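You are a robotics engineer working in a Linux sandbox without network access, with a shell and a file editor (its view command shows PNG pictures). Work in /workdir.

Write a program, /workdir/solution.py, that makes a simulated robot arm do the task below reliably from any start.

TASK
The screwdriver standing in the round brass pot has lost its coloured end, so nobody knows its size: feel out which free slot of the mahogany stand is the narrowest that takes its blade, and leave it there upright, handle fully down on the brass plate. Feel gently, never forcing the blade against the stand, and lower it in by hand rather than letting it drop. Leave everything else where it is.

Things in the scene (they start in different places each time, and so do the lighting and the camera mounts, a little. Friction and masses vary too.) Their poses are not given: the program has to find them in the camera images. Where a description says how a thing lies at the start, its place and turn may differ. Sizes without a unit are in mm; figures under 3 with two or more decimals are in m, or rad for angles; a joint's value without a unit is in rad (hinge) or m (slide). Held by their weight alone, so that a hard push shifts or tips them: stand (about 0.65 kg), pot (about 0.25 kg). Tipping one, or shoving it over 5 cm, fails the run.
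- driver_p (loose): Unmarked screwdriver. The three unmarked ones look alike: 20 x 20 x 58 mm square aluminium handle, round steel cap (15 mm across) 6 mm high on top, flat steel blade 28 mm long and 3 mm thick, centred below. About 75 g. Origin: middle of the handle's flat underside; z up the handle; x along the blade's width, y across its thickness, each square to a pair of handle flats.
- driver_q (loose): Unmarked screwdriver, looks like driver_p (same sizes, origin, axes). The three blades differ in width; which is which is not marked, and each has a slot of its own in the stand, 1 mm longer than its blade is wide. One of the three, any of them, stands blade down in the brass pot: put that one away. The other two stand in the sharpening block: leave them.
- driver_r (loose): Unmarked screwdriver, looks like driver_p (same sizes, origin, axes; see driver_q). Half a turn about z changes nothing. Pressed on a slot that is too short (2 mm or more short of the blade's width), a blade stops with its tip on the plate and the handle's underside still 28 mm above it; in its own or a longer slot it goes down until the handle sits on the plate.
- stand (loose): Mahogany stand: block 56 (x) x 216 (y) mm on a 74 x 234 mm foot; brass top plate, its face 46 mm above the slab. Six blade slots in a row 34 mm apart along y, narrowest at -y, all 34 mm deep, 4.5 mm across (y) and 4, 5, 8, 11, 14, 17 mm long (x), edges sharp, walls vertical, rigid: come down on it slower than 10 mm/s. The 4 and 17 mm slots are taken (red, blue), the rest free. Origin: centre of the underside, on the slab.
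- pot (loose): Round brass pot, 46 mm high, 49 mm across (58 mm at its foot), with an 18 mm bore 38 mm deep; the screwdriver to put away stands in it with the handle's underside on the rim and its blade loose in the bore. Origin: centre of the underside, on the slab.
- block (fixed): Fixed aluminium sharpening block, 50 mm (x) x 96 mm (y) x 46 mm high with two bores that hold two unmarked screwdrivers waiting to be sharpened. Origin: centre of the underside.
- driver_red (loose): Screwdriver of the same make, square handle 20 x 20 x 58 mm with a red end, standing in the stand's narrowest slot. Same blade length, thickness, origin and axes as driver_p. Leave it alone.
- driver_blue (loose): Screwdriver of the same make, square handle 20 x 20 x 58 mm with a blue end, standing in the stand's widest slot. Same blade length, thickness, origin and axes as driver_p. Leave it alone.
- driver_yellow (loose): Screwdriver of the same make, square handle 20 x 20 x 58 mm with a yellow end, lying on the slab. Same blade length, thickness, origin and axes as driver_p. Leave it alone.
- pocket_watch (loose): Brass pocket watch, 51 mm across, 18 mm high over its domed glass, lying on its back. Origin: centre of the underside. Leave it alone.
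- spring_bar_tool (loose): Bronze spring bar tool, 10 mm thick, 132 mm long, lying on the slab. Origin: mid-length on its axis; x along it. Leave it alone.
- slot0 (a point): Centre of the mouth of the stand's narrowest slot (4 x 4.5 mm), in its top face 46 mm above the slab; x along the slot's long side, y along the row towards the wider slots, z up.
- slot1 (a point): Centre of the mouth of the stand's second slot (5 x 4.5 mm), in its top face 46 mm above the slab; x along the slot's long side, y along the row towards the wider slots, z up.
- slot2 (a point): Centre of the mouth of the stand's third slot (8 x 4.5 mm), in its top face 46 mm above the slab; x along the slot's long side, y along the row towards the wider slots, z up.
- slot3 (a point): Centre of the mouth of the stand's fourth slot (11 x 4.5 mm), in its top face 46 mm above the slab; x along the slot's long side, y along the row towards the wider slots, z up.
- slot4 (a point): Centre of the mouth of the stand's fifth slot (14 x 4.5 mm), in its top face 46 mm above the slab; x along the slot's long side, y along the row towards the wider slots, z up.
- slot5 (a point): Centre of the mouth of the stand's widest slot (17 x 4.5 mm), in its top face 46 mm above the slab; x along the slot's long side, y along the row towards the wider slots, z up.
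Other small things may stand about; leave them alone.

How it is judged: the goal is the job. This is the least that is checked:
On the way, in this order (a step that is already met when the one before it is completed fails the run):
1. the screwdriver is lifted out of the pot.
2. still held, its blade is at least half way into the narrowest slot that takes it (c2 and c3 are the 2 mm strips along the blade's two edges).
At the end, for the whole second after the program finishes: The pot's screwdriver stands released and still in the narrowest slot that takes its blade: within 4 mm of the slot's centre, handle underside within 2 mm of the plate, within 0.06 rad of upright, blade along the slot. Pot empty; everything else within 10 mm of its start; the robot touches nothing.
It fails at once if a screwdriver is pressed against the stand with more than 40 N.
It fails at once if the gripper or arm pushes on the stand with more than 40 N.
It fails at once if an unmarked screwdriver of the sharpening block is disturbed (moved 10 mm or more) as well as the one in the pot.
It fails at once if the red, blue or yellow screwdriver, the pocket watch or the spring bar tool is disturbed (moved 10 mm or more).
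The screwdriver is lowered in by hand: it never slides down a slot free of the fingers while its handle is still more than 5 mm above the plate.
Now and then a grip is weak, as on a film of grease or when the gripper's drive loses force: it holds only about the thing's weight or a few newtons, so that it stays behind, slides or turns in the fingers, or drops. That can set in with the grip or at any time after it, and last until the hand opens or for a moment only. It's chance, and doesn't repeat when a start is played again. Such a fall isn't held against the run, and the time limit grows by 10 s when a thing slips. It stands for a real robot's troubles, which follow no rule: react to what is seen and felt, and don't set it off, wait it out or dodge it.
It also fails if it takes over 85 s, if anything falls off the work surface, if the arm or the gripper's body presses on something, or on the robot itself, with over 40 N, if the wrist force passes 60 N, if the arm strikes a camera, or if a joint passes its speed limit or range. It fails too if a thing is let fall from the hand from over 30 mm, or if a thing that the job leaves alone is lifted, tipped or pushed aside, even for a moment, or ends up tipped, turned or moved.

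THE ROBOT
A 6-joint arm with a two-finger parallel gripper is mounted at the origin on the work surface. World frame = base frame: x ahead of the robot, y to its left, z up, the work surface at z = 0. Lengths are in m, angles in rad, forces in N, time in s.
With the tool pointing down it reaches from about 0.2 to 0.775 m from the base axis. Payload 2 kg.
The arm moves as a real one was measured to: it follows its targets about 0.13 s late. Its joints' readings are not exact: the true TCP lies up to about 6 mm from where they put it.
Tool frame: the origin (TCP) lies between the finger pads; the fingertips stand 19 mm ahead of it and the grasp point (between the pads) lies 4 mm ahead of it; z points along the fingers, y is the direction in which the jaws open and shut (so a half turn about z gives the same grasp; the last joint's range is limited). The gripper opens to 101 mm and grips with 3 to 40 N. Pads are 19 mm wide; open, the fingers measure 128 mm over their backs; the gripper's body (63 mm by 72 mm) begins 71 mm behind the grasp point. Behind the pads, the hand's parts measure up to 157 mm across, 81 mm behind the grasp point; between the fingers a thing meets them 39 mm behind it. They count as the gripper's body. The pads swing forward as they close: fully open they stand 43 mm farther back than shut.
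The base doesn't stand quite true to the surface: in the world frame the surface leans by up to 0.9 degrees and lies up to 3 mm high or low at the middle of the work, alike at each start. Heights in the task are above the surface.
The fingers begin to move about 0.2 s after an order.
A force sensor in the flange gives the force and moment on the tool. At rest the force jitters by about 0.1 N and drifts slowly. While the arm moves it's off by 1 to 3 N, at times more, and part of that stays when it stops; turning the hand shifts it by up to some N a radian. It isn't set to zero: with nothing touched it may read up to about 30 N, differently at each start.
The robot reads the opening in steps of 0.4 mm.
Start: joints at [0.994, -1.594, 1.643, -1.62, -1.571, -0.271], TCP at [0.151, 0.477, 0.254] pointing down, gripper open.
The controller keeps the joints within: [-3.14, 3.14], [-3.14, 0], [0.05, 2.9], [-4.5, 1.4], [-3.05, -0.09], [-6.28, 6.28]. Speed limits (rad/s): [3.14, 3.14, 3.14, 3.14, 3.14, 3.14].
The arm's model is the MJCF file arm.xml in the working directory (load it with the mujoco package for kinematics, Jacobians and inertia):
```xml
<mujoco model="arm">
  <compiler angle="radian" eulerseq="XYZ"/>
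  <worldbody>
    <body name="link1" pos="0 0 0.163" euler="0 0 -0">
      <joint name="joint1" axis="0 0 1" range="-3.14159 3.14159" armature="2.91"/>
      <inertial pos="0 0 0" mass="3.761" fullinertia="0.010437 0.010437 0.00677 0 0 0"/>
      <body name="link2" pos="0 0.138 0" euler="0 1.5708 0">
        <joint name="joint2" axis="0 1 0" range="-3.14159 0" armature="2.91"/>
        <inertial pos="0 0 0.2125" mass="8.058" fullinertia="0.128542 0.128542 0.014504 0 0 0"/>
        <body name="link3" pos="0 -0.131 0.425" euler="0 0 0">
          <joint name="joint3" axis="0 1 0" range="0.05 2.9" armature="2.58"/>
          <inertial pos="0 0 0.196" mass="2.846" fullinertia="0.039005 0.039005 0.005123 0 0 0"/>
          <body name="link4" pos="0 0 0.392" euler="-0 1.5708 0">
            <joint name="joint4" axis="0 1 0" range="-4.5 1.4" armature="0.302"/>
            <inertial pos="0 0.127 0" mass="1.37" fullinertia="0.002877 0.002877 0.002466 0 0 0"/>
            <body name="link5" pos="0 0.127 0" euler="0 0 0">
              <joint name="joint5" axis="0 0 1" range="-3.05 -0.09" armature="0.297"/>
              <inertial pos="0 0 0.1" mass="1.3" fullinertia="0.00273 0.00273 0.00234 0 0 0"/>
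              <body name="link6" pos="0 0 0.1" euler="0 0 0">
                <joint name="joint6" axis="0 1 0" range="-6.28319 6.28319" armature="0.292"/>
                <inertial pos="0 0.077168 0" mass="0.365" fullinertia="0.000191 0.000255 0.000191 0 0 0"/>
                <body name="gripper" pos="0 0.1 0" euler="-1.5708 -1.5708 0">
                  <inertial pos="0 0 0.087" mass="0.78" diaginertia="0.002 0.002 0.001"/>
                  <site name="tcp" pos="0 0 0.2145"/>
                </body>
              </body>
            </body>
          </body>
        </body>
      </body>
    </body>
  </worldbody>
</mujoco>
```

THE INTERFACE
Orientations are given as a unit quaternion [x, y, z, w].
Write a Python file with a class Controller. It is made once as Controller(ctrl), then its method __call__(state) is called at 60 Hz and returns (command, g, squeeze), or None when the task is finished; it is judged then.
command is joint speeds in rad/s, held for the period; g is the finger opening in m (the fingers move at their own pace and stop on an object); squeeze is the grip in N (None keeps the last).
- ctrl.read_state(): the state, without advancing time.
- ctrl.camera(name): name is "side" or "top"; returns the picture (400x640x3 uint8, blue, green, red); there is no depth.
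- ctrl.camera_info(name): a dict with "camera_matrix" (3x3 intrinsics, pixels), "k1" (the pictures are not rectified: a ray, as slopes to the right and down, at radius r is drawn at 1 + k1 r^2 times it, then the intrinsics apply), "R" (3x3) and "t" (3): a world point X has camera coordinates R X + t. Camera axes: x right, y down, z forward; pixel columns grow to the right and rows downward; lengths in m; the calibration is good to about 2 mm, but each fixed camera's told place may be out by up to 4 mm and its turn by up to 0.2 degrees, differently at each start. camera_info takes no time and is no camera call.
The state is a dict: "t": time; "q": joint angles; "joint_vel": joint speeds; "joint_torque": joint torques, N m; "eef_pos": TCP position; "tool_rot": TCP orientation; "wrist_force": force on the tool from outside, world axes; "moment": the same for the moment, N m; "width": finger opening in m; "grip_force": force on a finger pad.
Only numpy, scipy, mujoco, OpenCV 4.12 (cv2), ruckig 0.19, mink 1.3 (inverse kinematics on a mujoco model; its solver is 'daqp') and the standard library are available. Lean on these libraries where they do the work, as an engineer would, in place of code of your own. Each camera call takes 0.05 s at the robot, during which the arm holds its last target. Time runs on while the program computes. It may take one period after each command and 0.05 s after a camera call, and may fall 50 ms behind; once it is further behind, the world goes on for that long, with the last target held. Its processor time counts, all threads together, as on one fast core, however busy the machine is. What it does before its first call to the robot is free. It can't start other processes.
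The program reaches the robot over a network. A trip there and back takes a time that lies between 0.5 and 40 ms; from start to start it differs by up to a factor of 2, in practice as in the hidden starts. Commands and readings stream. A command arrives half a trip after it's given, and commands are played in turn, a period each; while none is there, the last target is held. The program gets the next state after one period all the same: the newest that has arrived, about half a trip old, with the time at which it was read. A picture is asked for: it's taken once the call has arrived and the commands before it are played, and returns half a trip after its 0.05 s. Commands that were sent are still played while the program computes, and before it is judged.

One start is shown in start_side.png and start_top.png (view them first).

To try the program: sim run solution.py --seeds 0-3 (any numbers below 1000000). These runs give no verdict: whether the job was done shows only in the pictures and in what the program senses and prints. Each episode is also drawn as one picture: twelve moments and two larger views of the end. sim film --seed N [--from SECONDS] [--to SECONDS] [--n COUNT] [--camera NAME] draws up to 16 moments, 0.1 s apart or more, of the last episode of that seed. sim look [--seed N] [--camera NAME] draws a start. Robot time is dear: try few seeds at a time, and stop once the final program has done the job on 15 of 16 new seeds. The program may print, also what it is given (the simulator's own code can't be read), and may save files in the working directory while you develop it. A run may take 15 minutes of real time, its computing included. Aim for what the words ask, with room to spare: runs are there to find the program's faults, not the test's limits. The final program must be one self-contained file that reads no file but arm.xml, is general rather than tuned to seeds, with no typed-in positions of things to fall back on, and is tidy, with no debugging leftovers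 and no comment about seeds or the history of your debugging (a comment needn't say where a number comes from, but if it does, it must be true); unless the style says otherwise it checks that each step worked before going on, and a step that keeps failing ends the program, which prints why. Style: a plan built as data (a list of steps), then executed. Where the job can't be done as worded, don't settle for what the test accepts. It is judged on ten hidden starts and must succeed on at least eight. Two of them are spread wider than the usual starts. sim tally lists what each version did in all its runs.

View /workdir/start_side.png

View /workdir/start_top.png

```bash
cd /workdir; ls -la; cat arm.xml | head -5; sim --help; sim run --help; sim look --help; sim film --help; nproc; python -V
```

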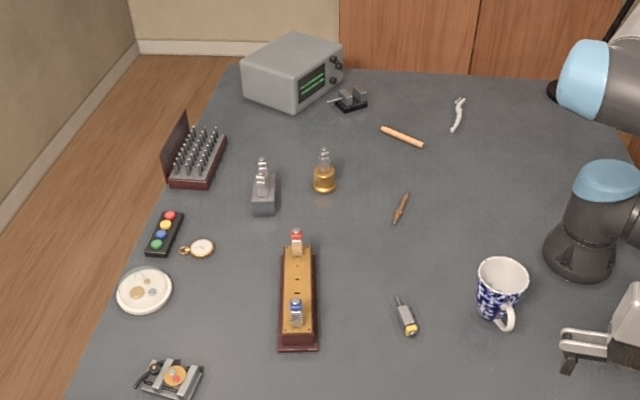

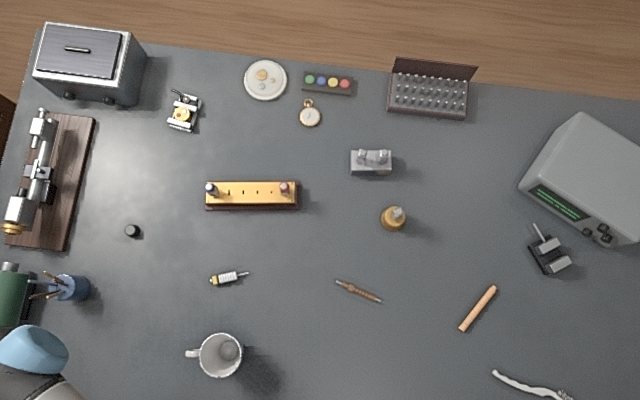

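```text
total 676
drwxr-xr-x  3 agent agent   4096 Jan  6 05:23 .
drwxr-xr-x 23 root  root    4096 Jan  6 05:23 ..
-rw-r--r--  1 agent agent   1909 Jan  1  1970 arm.xml
drwxr-xr-x  2 agent agent   4096 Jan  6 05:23 pics
-rw-r--r--  1 agent agent 317270 Jan  1  1970 start_side.png
-rw-r--r--  1 agent agent 352264 Jan  1  1970 start_top.png
<mujoco model="arm">
  <compiler angle="radian" eulerseq="XYZ"/>
  <worldbody>
    <body name="link1" pos="0 0 0.163" euler="0 0 -0">
      <joint name="joint1" axis="0 0 1" range="-3.14159 3.14159" armature="2.91"/>
usage: sim [-h] {run,look,film,tally} ...

positional arguments:
  {run,look,film,tally}

options:
  -h, --help            show this help message and exit
usage: sim run [-h] [--seeds SEEDS] [--film] program

positional arguments:
  program

options:
  -h, --help     show this help message and exit
  --seeds SEEDS
  --film
usage: sim look [-h] [--seed SEED] [--camera CAMERA]

options:
  -h, --help       show this help message and exit
  --seed SEED
  --camera CAMERA
usage: sim film [-h] [--seed SEED] [--from START] [--to STOP] [--n N]
                [--camera CAMERA]

options:
  -h, --help       show this help message and exit
  --seed SEED
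  --from START
  --to STOP
  --n N
  --camera CAMERA
4
Python 3.13.15
```

```bash
cd /workdir; for s in 1 2 3; do sim look --seed $s; done; ls -la pics; sim tally; python -c "import matplotlib; print(matplotlib.__version__)"; pip list 2>/dev/null
```

```text
picture: /workdir/pics/look_1.png
picture: /workdir/pics/look_2.png
picture: /workdir/pics/look_3.png
total 944
drwxr-xr-x 2 agent agent   4096 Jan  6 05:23 .
drwxr-xr-x 3 agent agent   4096 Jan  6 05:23 ..
-rw-r--r-- 1 agent agent 322106 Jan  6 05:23 look_1.png
-rw-r--r-- 1 agent agent 314366 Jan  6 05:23 look_2.png
-rw-r--r-- 1 agent agent 318124 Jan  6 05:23 look_3.png
no runs yet
Traceback (most recent call last):
  File "<string>", line 1, in <module>
    import matplotlib; print(matplotlib.__version__)
    ^^^^^^^^^^^^^^^^^
ModuleNotFoundError: No module named 'matplotlib'
```

View /workdir/pics/look_1.png

View /workdir/pics/look_2.png

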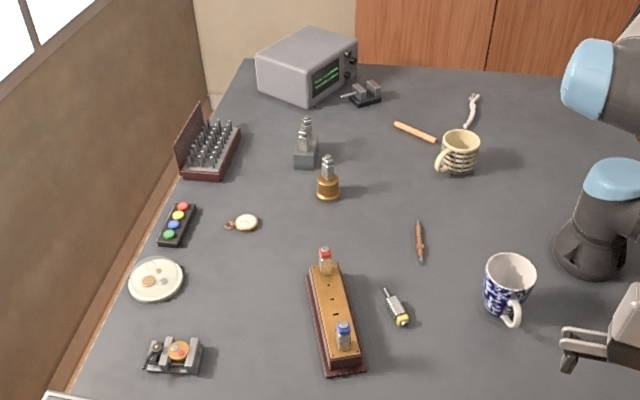

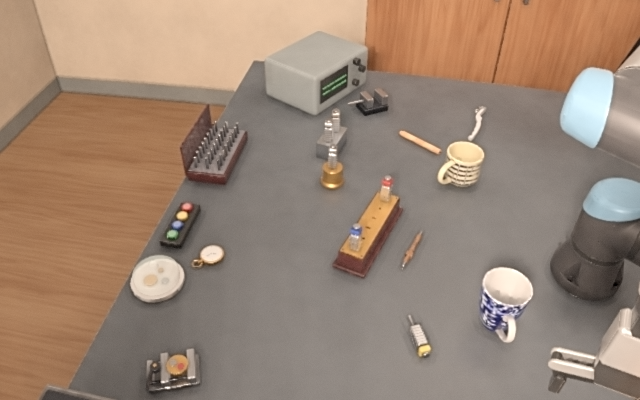

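```bash
mkdir -p /workdir/dev/data; cd /workdir; cat > dev/cap.py <<'E'
import numpy as np, cv2, pickle, os, glob
class Controller:
    def __init__(s, ctrl):
        s.c=ctrl
    def __call__(s, st):
        d={'st':st}
        for n in ('side','top'):
            d[n]=[s.c.camera(n) for _ in range(2)]; d[n+'_info']=s.c.camera_info(n)
        k=int(abs(d['top_info']['t'][0])*1e7)
        pickle.dump(d,open(f'/workdir/dev/data/cap_{k}.pkl','wb'))
        print(k, st)
        for n in ('side','top'):
            i=d[n+'_info']; print(n, np.round(i['camera_matrix'],1).tolist(), i['k1'], np.round(-np.array(i['R']).T@i['t'],3), np.round(np.array(i['R'])[2],3))
        return None
E
time sim run dev/cap.py --seeds 0-11; ls dev/data pics
```

```text
seed 0: ran (1.64 s)
  peaks (forces smoothed over 0.04 s; joint_speed as a share of its limit): {'wrist_N': 0.02, 'joint_speed': 0.0}
  printed:
    443210 {'t': 0.0, 'q': array([ 0.993684, -1.593912,  1.643436, -1.620288, -1.5708  , -0.271356]), 'joint_vel': array([ 0.00057531, -0.00065076, -0.00229926, -0.00048667, -0.00181816,
            0.00045712]), 'joint_torque': array([ 1.88760032e-01, -2.16478006e+01, -2.24813967e+01, -2.40301710e+00,
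           -7.82329718e-03,  9.94435828e-03]), 'eef_pos': array([0.15051423, 0.47678349, 0.25398075]), 'tool_rot': array([ 8.06540299e-01,  5.91179114e-01, -1.44716462e-05,  7.42966896e-06]), 'wrist_force': array([  4.71504397,   8.87501023, -14.85369336]), 'moment': array([ 0.22697511, -0.28155866, -0.0953266 ]), 'grip_force': 0.0, 'width': 0.10073700000000001}
    side [[539.5, 0.0, 320.8], [0.0, 539.5, 202.1], [0.0, 0.0, 1.0]] -0.1331319348715705 [0.434 0.797 0.818] [ 0.124 -0.737 -0.664]
    top [[500.5, 0.0, 326.0], [0.0, 500.5, 198.0], [0.0, 0.0, 1.0]] 0.029250543648536586 [ 0.347 -0.052  1.19 ] [ 0.196  0.004 -0.981]
seed 1: ran (1.63 s)
  peaks (forces smoothed over 0.04 s; joint_speed as a share of its limit): {'wrist_N': 0.02, 'joint_speed': 0.0}
  printed:
    105807 {'t': 0.0, 'q': array([ 0.993708, -1.593888,  1.6434  , -1.620312, -1.570788, -0.271284]), 'joint_vel': array([-0.00064446,  0.00020909, -0.0020391 ,  0.00017403,  0.00157608,
            0.00199619]), 'joint_torque': array([ 1.94200822e-01, -2.16807010e+01, -2.24689789e+01, -2.39929108e+00,
            1.99017553e-02,  2.32728046e-02]), 'eef_pos': array([0.15051149, 0.47680739, 0.25398929]), 'tool_rot': array([ 8.06554487e-01,  5.91159757e-01,  2.46705947e-07, -4.54380055e-06]), 'wrist_force': array([ 1.26988849, -8.59435163, -3.83382889]), 'moment': array([-0.08946865,  0.03445242, -0.09442244]), 'grip_force': 0.0, 'width': 0.10073700000000001}
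    side [[539.5, 0.0, 320.8], [0.0, 539.5, 202.1], [0.0, 0.0, 1.0]] -0.1331319348715705 [0.433 0.811 0.832] [ 0.121 -0.732 -0.67 ]
    top [[500.5, 0.0, 326.0], [0.0, 500.5, 198.0], [0.0, 0.0, 1.0]] 0.029250543648536586 [ 0.332 -0.042  1.212] [ 0.204  0.006 -0.979]
seed 2: ran (1.6 s)
  peaks (forces smoothed over 0.04 s; joint_speed as a share of its limit): {'wrist_N': 0.02, 'joint_speed': 0.0}
  printed:
    558061 {'t': 0.0, 'q': array([ 0.993744, -1.593888,  1.643424, -1.6203  , -1.570824, -0.271272]), 'joint_vel': array([-0.00086442, -0.00089219,  0.00058883,  0.00088385,  0.0007214 ,
           -0.00083987]), 'joint_torque': array([ 1.88850164e-01, -2.17028170e+01, -2.24823772e+01, -2.40351727e+00,
           -5.54669844e-03, -1.81644873e-02]), 'eef_pos': array([0.15049738, 0.47679675, 0.25397629]), 'tool_rot': array([ 8.06547393e-01,  5.91169436e-01, -1.02299425e-05,  1.86562393e-05]), 'wrist_force': array([ -0.35420622,  -3.16518483, -12.78257818]), 'moment': array([ 0.10141187,  0.1786028 , -0.04586263]), 'grip_force': 0.0, 'width': 0.10073700000000001}
    side [[539.5, 0.0, 320.8], [0.0, 539.5, 202.1], [0.0, 0.0, 1.0]] -0.1331319348715705 [0.429 0.814 0.854] [ 0.135 -0.729 -0.671]
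    top [[500.5, 0.0, 326.0], [0.0, 500.5, 198.0], [0.0, 0.0, 1.0]] 0.029250543648536586 [ 0.342 -0.025  1.216] [ 0.199 -0.018 -0.98 ]
seed 3: ran (1.59 s)
  peaks (forces smoothed over 0.04 s; joint_speed as a share of its limit): {'wrist_N': 0.02, 'joint_speed': 0.0}
  printed:
    327375 {'t': 0.0, 'q': array([ 0.99372 , -1.593888,  1.6434  , -1.6203  , -1.570764, -0.271296]), 'joint_vel': array([-0.0011549 ,  0.00077946, -0.00033982,  0.00123497, -0.00069585,
           -0.00042565]), 'joint_torque': array([ 1.67850931e-01, -2.17399741e+01, -2.24880295e+01, -2.37536910e+00,
            6.29285629e-03, -3.68953985e-03]), 'eef_pos': array([0.15049738, 0.47681015, 0.25398809]), 'tool_rot': array([ 8.06547393e-01,  5.91169436e-01, -9.60700851e-06, -1.36489810e-05]), 'wrist_force': array([4.22965582, 0.0796499 , 0.58378881]), 'moment': array([-0.001174  , -0.0555718 , -0.02501998]), 'grip_force': 0.0, 'width': 0.10073700000000001}
    side [[539.5, 0.0, 320.8], [0.0, 539.5, 202.1], [0.0, 0.0, 1.0]] -0.1331319348715705 [0.413 0.819 0.818] [ 0.127 -0.755 -0.644]
    top [[500.5, 0.0, 326.0], [0.0, 500.5, 198.0], [0.0, 0.0, 1.0]] 0.029250543648536586 [ 0.355 -0.042  1.217] [ 0.17   0.018 -0.985]
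seed 4: ran (1.58 s)
  peaks (forces smoothed over 0.04 s; joint_speed as a share of its limit): {'wrist_N': 0.02, 'joint_speed': 0.0}
  printed:
    838528 {'t': 0.0, 'q': array([ 0.993708, -1.593888,  1.643412, -1.620276, -1.570788, -0.271308]), 'joint_vel': array([-0.00049951,  0.00031584, -0.00103457, -0.0005399 , -0.00116152,
            0.0008767 ]), 'joint_torque': array([ 1.84474614e-01, -2.17222839e+01, -2.24881419e+01, -2.39356765e+00,
           -2.79847211e-02, -1.38211759e-02]), 'eef_pos': array([0.15050312, 0.47679454, 0.25397979]), 'tool_rot': array([ 8.06547393e-01,  5.91169436e-01, -2.22046016e-05,  3.93773175e-06]), 'wrist_force': array([-10.63627698,  -0.97752392,  -3.16677295]), 'moment': array([ 0.00657724,  0.3325836 , -0.11173698]), 'grip_force': 0.0, 'width': 0.10073700000000001}
    side [[539.5, 0.0, 320.8], [0.0, 539.5, 202.1], [0.0, 0.0, 1.0]] -0.1331319348715705 [0.449 0.785 0.847] [ 0.09  -0.729 -0.679]
    top [[500.5, 0.0, 326.0], [0.0, 500.5, 198.0], [0.0, 0.0, 1.0]] 0.029250543648536586 [ 0.333 -0.055  1.217] [ 0.205  0.022 -0.979]
seed 5: ran (1.61 s)
  peaks (forces smoothed over 0.04 s; joint_speed as a share of its limit): {'wrist_N': 0.02, 'joint_speed': 0.0}
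  printed:
    363382 {'t': 0.0, 'q': array([ 0.99372 , -1.593912,  1.643412, -1.620336, -1.570788, -0.271332]), 'joint_vel': array([ 0.00017257,  0.00175972, -0.0013928 , -0.00132689,  0.00019623,
            0.00042939]), 'joint_torque': array([ 1.86956346e-01, -2.17682681e+01, -2.25132721e+01, -2.38200359e+00,
           -3.47186645e-02,  1.15892792e-02]), 'eef_pos': array([0.15050651, 0.47681033, 0.25399735]), 'tool_rot': array([ 8.06536752e-01,  5.91183954e-01,  1.70853475e-05, -1.09048421e-05]), 'wrist_force': array([  1.9529751 , -10.41043637,  -2.06373234]), 'moment': array([-0.62200902, -0.203043  ,  0.42693693]), 'grip_force': 0.0, 'width': 0.10073700000000001}
    side [[539.5, 0.0, 320.8], [0.0, 539.5, 202.1], [0.0, 0.0, 1.0]] -0.1331319348715705 [0.417 0.808 0.837] [ 0.13  -0.742 -0.658]
    top [[500.5, 0.0, 326.0], [0.0, 500.5, 198.0], [0.0, 0.0, 1.0]] 0.029250543648536586 [ 0.341 -0.03   1.204] [ 0.192 -0.012 -0.981]
seed 6: ran (1.61 s)
  peaks (forces smoothed over 0.04 s; joint_speed as a share of its limit): {'wrist_N': 0.02, 'joint_speed': 0.0}
  printed:
    558932 {'t': 0.0, 'q': array([ 0.993672, -1.593912,  1.643412, -1.620312, -1.570824, -0.271272]), 'joint_vel': array([-0.00126028,  0.00141893, -0.00040291, -0.00067918, -0.00091249,
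            0.0010083 ]), 'joint_torque': array([ 1.76672812e-01, -2.17249320e+01, -2.24840372e+01, -2.37005545e+00,
            1.84650581e-02,  1.11275708e-02]), 'eef_pos': array([0.15053476, 0.4767906 , 0.25399495]), 'tool_rot': array([8.06568675e-01, 5.91140400e-01, 1.22207480e-05, 1.01743417e-05]), 'wrist_force': array([-4.55540386, 11.86986787,  1.30584662]), 'moment': array([0.31088381, 0.10084699, 0.11029014]), 'grip_force': 0.0, 'width': 0.10073700000000001}
    side [[539.5, 0.0, 320.8], [0.0, 539.5, 202.1], [0.0, 0.0, 1.0]] -0.1331319348715705 [0.435 0.795 0.83 ] [ 0.109 -0.746 -0.656]
    top [[500.5, 0.0, 326.0], [0.0, 500.5, 198.0], [0.0, 0.0, 1.0]] 0.029250543648536586 [ 0.369 -0.056  1.205] [ 0.18   0.006 -0.984]
seed 7: ran (1.62 s)
  peaks (forces smoothed over 0.04 s; joint_speed as a share of its limit): {'wrist_N': 0.02, 'joint_speed': 0.0}
  printed:
    886207 {'t': 0.0, 'q': array([ 0.993684, -1.593888,  1.6434  , -1.620348, -1.570788, -0.271332]), 'joint_vel': array([-1.01011042e-03, -3.52154911e-05, -4.39656346e-04,  4.06292211e-04,
            1.11520194e-03, -5.62474031e-04]), 'joint_torque': array([  0.18382313, -21.69664442, -22.50437319,  -2.34612803,
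            -0.02477142,  -0.03498348]), 'eef_pos': array([0.15052911, 0.47681326, 0.25399289]), 'tool_rot': array([ 8.06547393e-01,  5.91169436e-01,  1.70855438e-05, -1.09045345e-05]), 'wrist_force': array([ 2.50634739, -8.32523911,  0.89958623]), 'moment': array([-0.17325497, -0.05555682,  0.00670284]), 'grip_force': 0.0, 'width': 0.10073700000000001}
    side [[539.5, 0.0, 320.8], [0.0, 539.5, 202.1], [0.0, 0.0, 1.0]] -0.1331319348715705 [0.416 0.791 0.837] [ 0.125 -0.716 -0.687]
    top [[500.5, 0.0, 326.0], [0.0, 500.5, 198.0], [0.0, 0.0, 1.0]] 0.029250543648536586 [ 0.33  -0.051  1.196] [ 0.206  0.023 -0.978]
seed 8: ran (1.62 s)
  peaks (forces smoothed over 0.04 s; joint_speed as a share of its limit): {'wrist_N': 0.02, 'joint_speed': 0.0}
  printed:
    678550 {'t': 0.0, 'q': array([ 0.993708, -1.5939  ,  1.643364, -1.620276, -1.570776, -0.27126 ]), 'joint_vel': array([-0.00091639,  0.00046961, -0.00044915,  0.00027143, -0.00031195,
            0.00088744]), 'joint_torque': array([ 1.80052050e-01, -2.17451090e+01, -2.25252534e+01, -2.34689012e+00,
           -3.10921812e-02, -8.91032801e-03]), 'eef_pos': array([0.15050811, 0.47680912, 0.25400916]), 'tool_rot': array([ 8.06561581e-01,  5.91150079e-01,  3.73892401e-06, -1.22771102e-05]), 'wrist_force': array([-0.22748969,  0.30992879,  7.57028743]), 'moment': array([-0.08713649,  0.1079106 , -0.00520668]), 'grip_force': 0.0, 'width': 0.10073700000000001}
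    side [[539.5, 0.0, 320.8], [0.0, 539.5, 202.1], [0.0, 0.0, 1.0]] -0.1331319348715705 [0.449 0.799 0.855] [ 0.108 -0.73  -0.675]
    top [[500.5, 0.0, 326.0], [0.0, 500.5, 198.0], [0.0, 0.0, 1.0]] 0.029250543648536586 [ 0.363 -0.032  1.207] [ 0.18  -0.018 -0.984]
seed 9: ran (1.63 s)
  peaks (forces smoothed over 0.04 s; joint_speed as a share of its limit): {'wrist_N': 0.02, 'joint_speed': 0.0}
  printed:
    259477 {'t': 0.0, 'q': array([ 0.993732, -1.593924,  1.643448, -1.620252, -1.570824, -0.271284]), 'joint_vel': array([-1.56668728e-03, -6.60071966e-04, -1.05240282e-03,  1.36584671e-04,
           -4.58568263e-05, -3.86094413e-04]), 'joint_torque': array([  0.16794109, -21.70857977, -22.48144304,  -2.4160949 ,
            -0.03019923,   0.03280385]), 'eef_pos': array([0.15048871, 0.47677283, 0.25397704]), 'tool_rot': array([ 8.06547393e-01,  5.91169436e-01, -2.70685353e-05,  2.50176676e-05]), 'wrist_force': array([-4.60549518, -3.06996605, -6.46561813]), 'moment': array([ 0.08629   , -0.14246611,  0.00185081]), 'grip_force': 0.0, 'width': 0.10073700000000001}
    side [[539.5, 0.0, 320.8], [0.0, 539.5, 202.1], [0.0, 0.0, 1.0]] -0.1331319348715705 [0.447 0.812 0.842] [ 0.12  -0.73  -0.673]
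    top [[500.5, 0.0, 326.0], [0.0, 500.5, 198.0], [0.0, 0.0, 1.0]] 0.029250543648536586 [ 0.34  -0.044  1.216] [ 0.204  0.002 -0.979]
seed 10: ran (1.63 s)
  peaks (forces smoothed over 0.04 s; joint_speed as a share of its limit): {'wrist_N': 0.02, 'joint_speed': 0.0}
  printed:
    656367 {'t': 0.0, 'q': array([ 0.993708, -1.593864,  1.643412, -1.620276, -1.570776, -0.27132 ]), 'joint_vel': array([ 2.65573387e-04,  4.20368244e-04,  5.61919235e-04, -3.46947017e-04,
            9.31535108e-05,  5.41975658e-04]), 'joint_torque': array([ 1.68680050e-01, -2.17326024e+01, -2.25068426e+01, -2.37109267e+00,
            2.66976252e-02,  9.21064885e-04]), 'eef_pos': array([0.15050115, 0.47679843, 0.25396823]), 'tool_rot': array([ 8.06543846e-01,  5.91174275e-01, -3.55506804e-05,  2.56544259e-06]), 'wrist_force': array([ 3.07311609, 15.45687702,  9.00723426]), 'moment': array([-0.5936147 , -0.10272877,  0.38760608]), 'grip_force': 0.0, 'width': 0.10073700000000001}
    side [[539.5, 0.0, 320.8], [0.0, 539.5, 202.1], [0.0, 0.0, 1.0]] -0.1331319348715705 [0.451 0.814 0.856] [ 0.109 -0.733 -0.672]
    top [[500.5, 0.0, 326.0], [0.0, 500.5, 198.0], [0.0, 0.0, 1.0]] 0.029250543648536586 [ 0.368 -0.05   1.222] [ 0.157 -0.001 -0.988]
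seed 11: ran (1.64 s)
  peaks (forces smoothed over 0.04 s; joint_speed as a share of its limit): {'wrist_N': 0.02, 'joint_speed': 0.0}
  printed:
    214607 {'t': 0.0, 'q': array([ 0.993732, -1.5939  ,  1.643376, -1.62036 , -1.570776, -0.27126 ]), 'joint_vel': array([ 4.20756527e-04, -5.69991514e-04, -2.10772246e-03, -1.24117092e-03,
           -6.09449980e-04,  5.73240412e-05]), 'joint_torque': array([ 1.66302552e-01, -2.17339143e+01, -2.25220686e+01, -2.34946152e+00,
            4.45494921e-03, -5.31401779e-02]), 'eef_pos': array([0.15050889, 0.47683151, 0.25401167]), 'tool_rot': array([ 8.06554486e-01,  5.91159757e-01,  3.74153618e-05, -2.50006614e-05]), 'wrist_force': array([-6.97453979,  4.5057512 , -5.39982236]), 'moment': array([-0.07182352, -0.0344974 ,  0.0691647 ]), 'grip_force': 0.0, 'width': 0.10073700000000001}
    side [[539.5, 0.0, 320.8], [0.0, 539.5, 202.1], [0.0, 0.0, 1.0]] -0.1331319348715705 [0.439 0.795 0.858] [ 0.098 -0.713 -0.694]
    top [[500.5, 0.0, 326.0], [0.0, 500.5, 198.0], [0.0, 0.0, 1.0]] 0.029250543648536586 [ 0.339 -0.05   1.222] [ 0.195  0.02  -0.981]
12 run
dev/data:
cap_105807.pkl
cap_214607.pkl
cap_259477.pkl
cap_327375.pkl
cap_363382.pkl
cap_443210.pkl
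cap_558061.pkl
cap_558932.pkl
cap_656367.pkl
cap_678550.pkl
cap_838528.pkl
cap_886207.pkl

pics:
look_1.png
look_2.png
look_3.png

real	0m18.415s
user	0m0.028s
sys	0m0.004s
```

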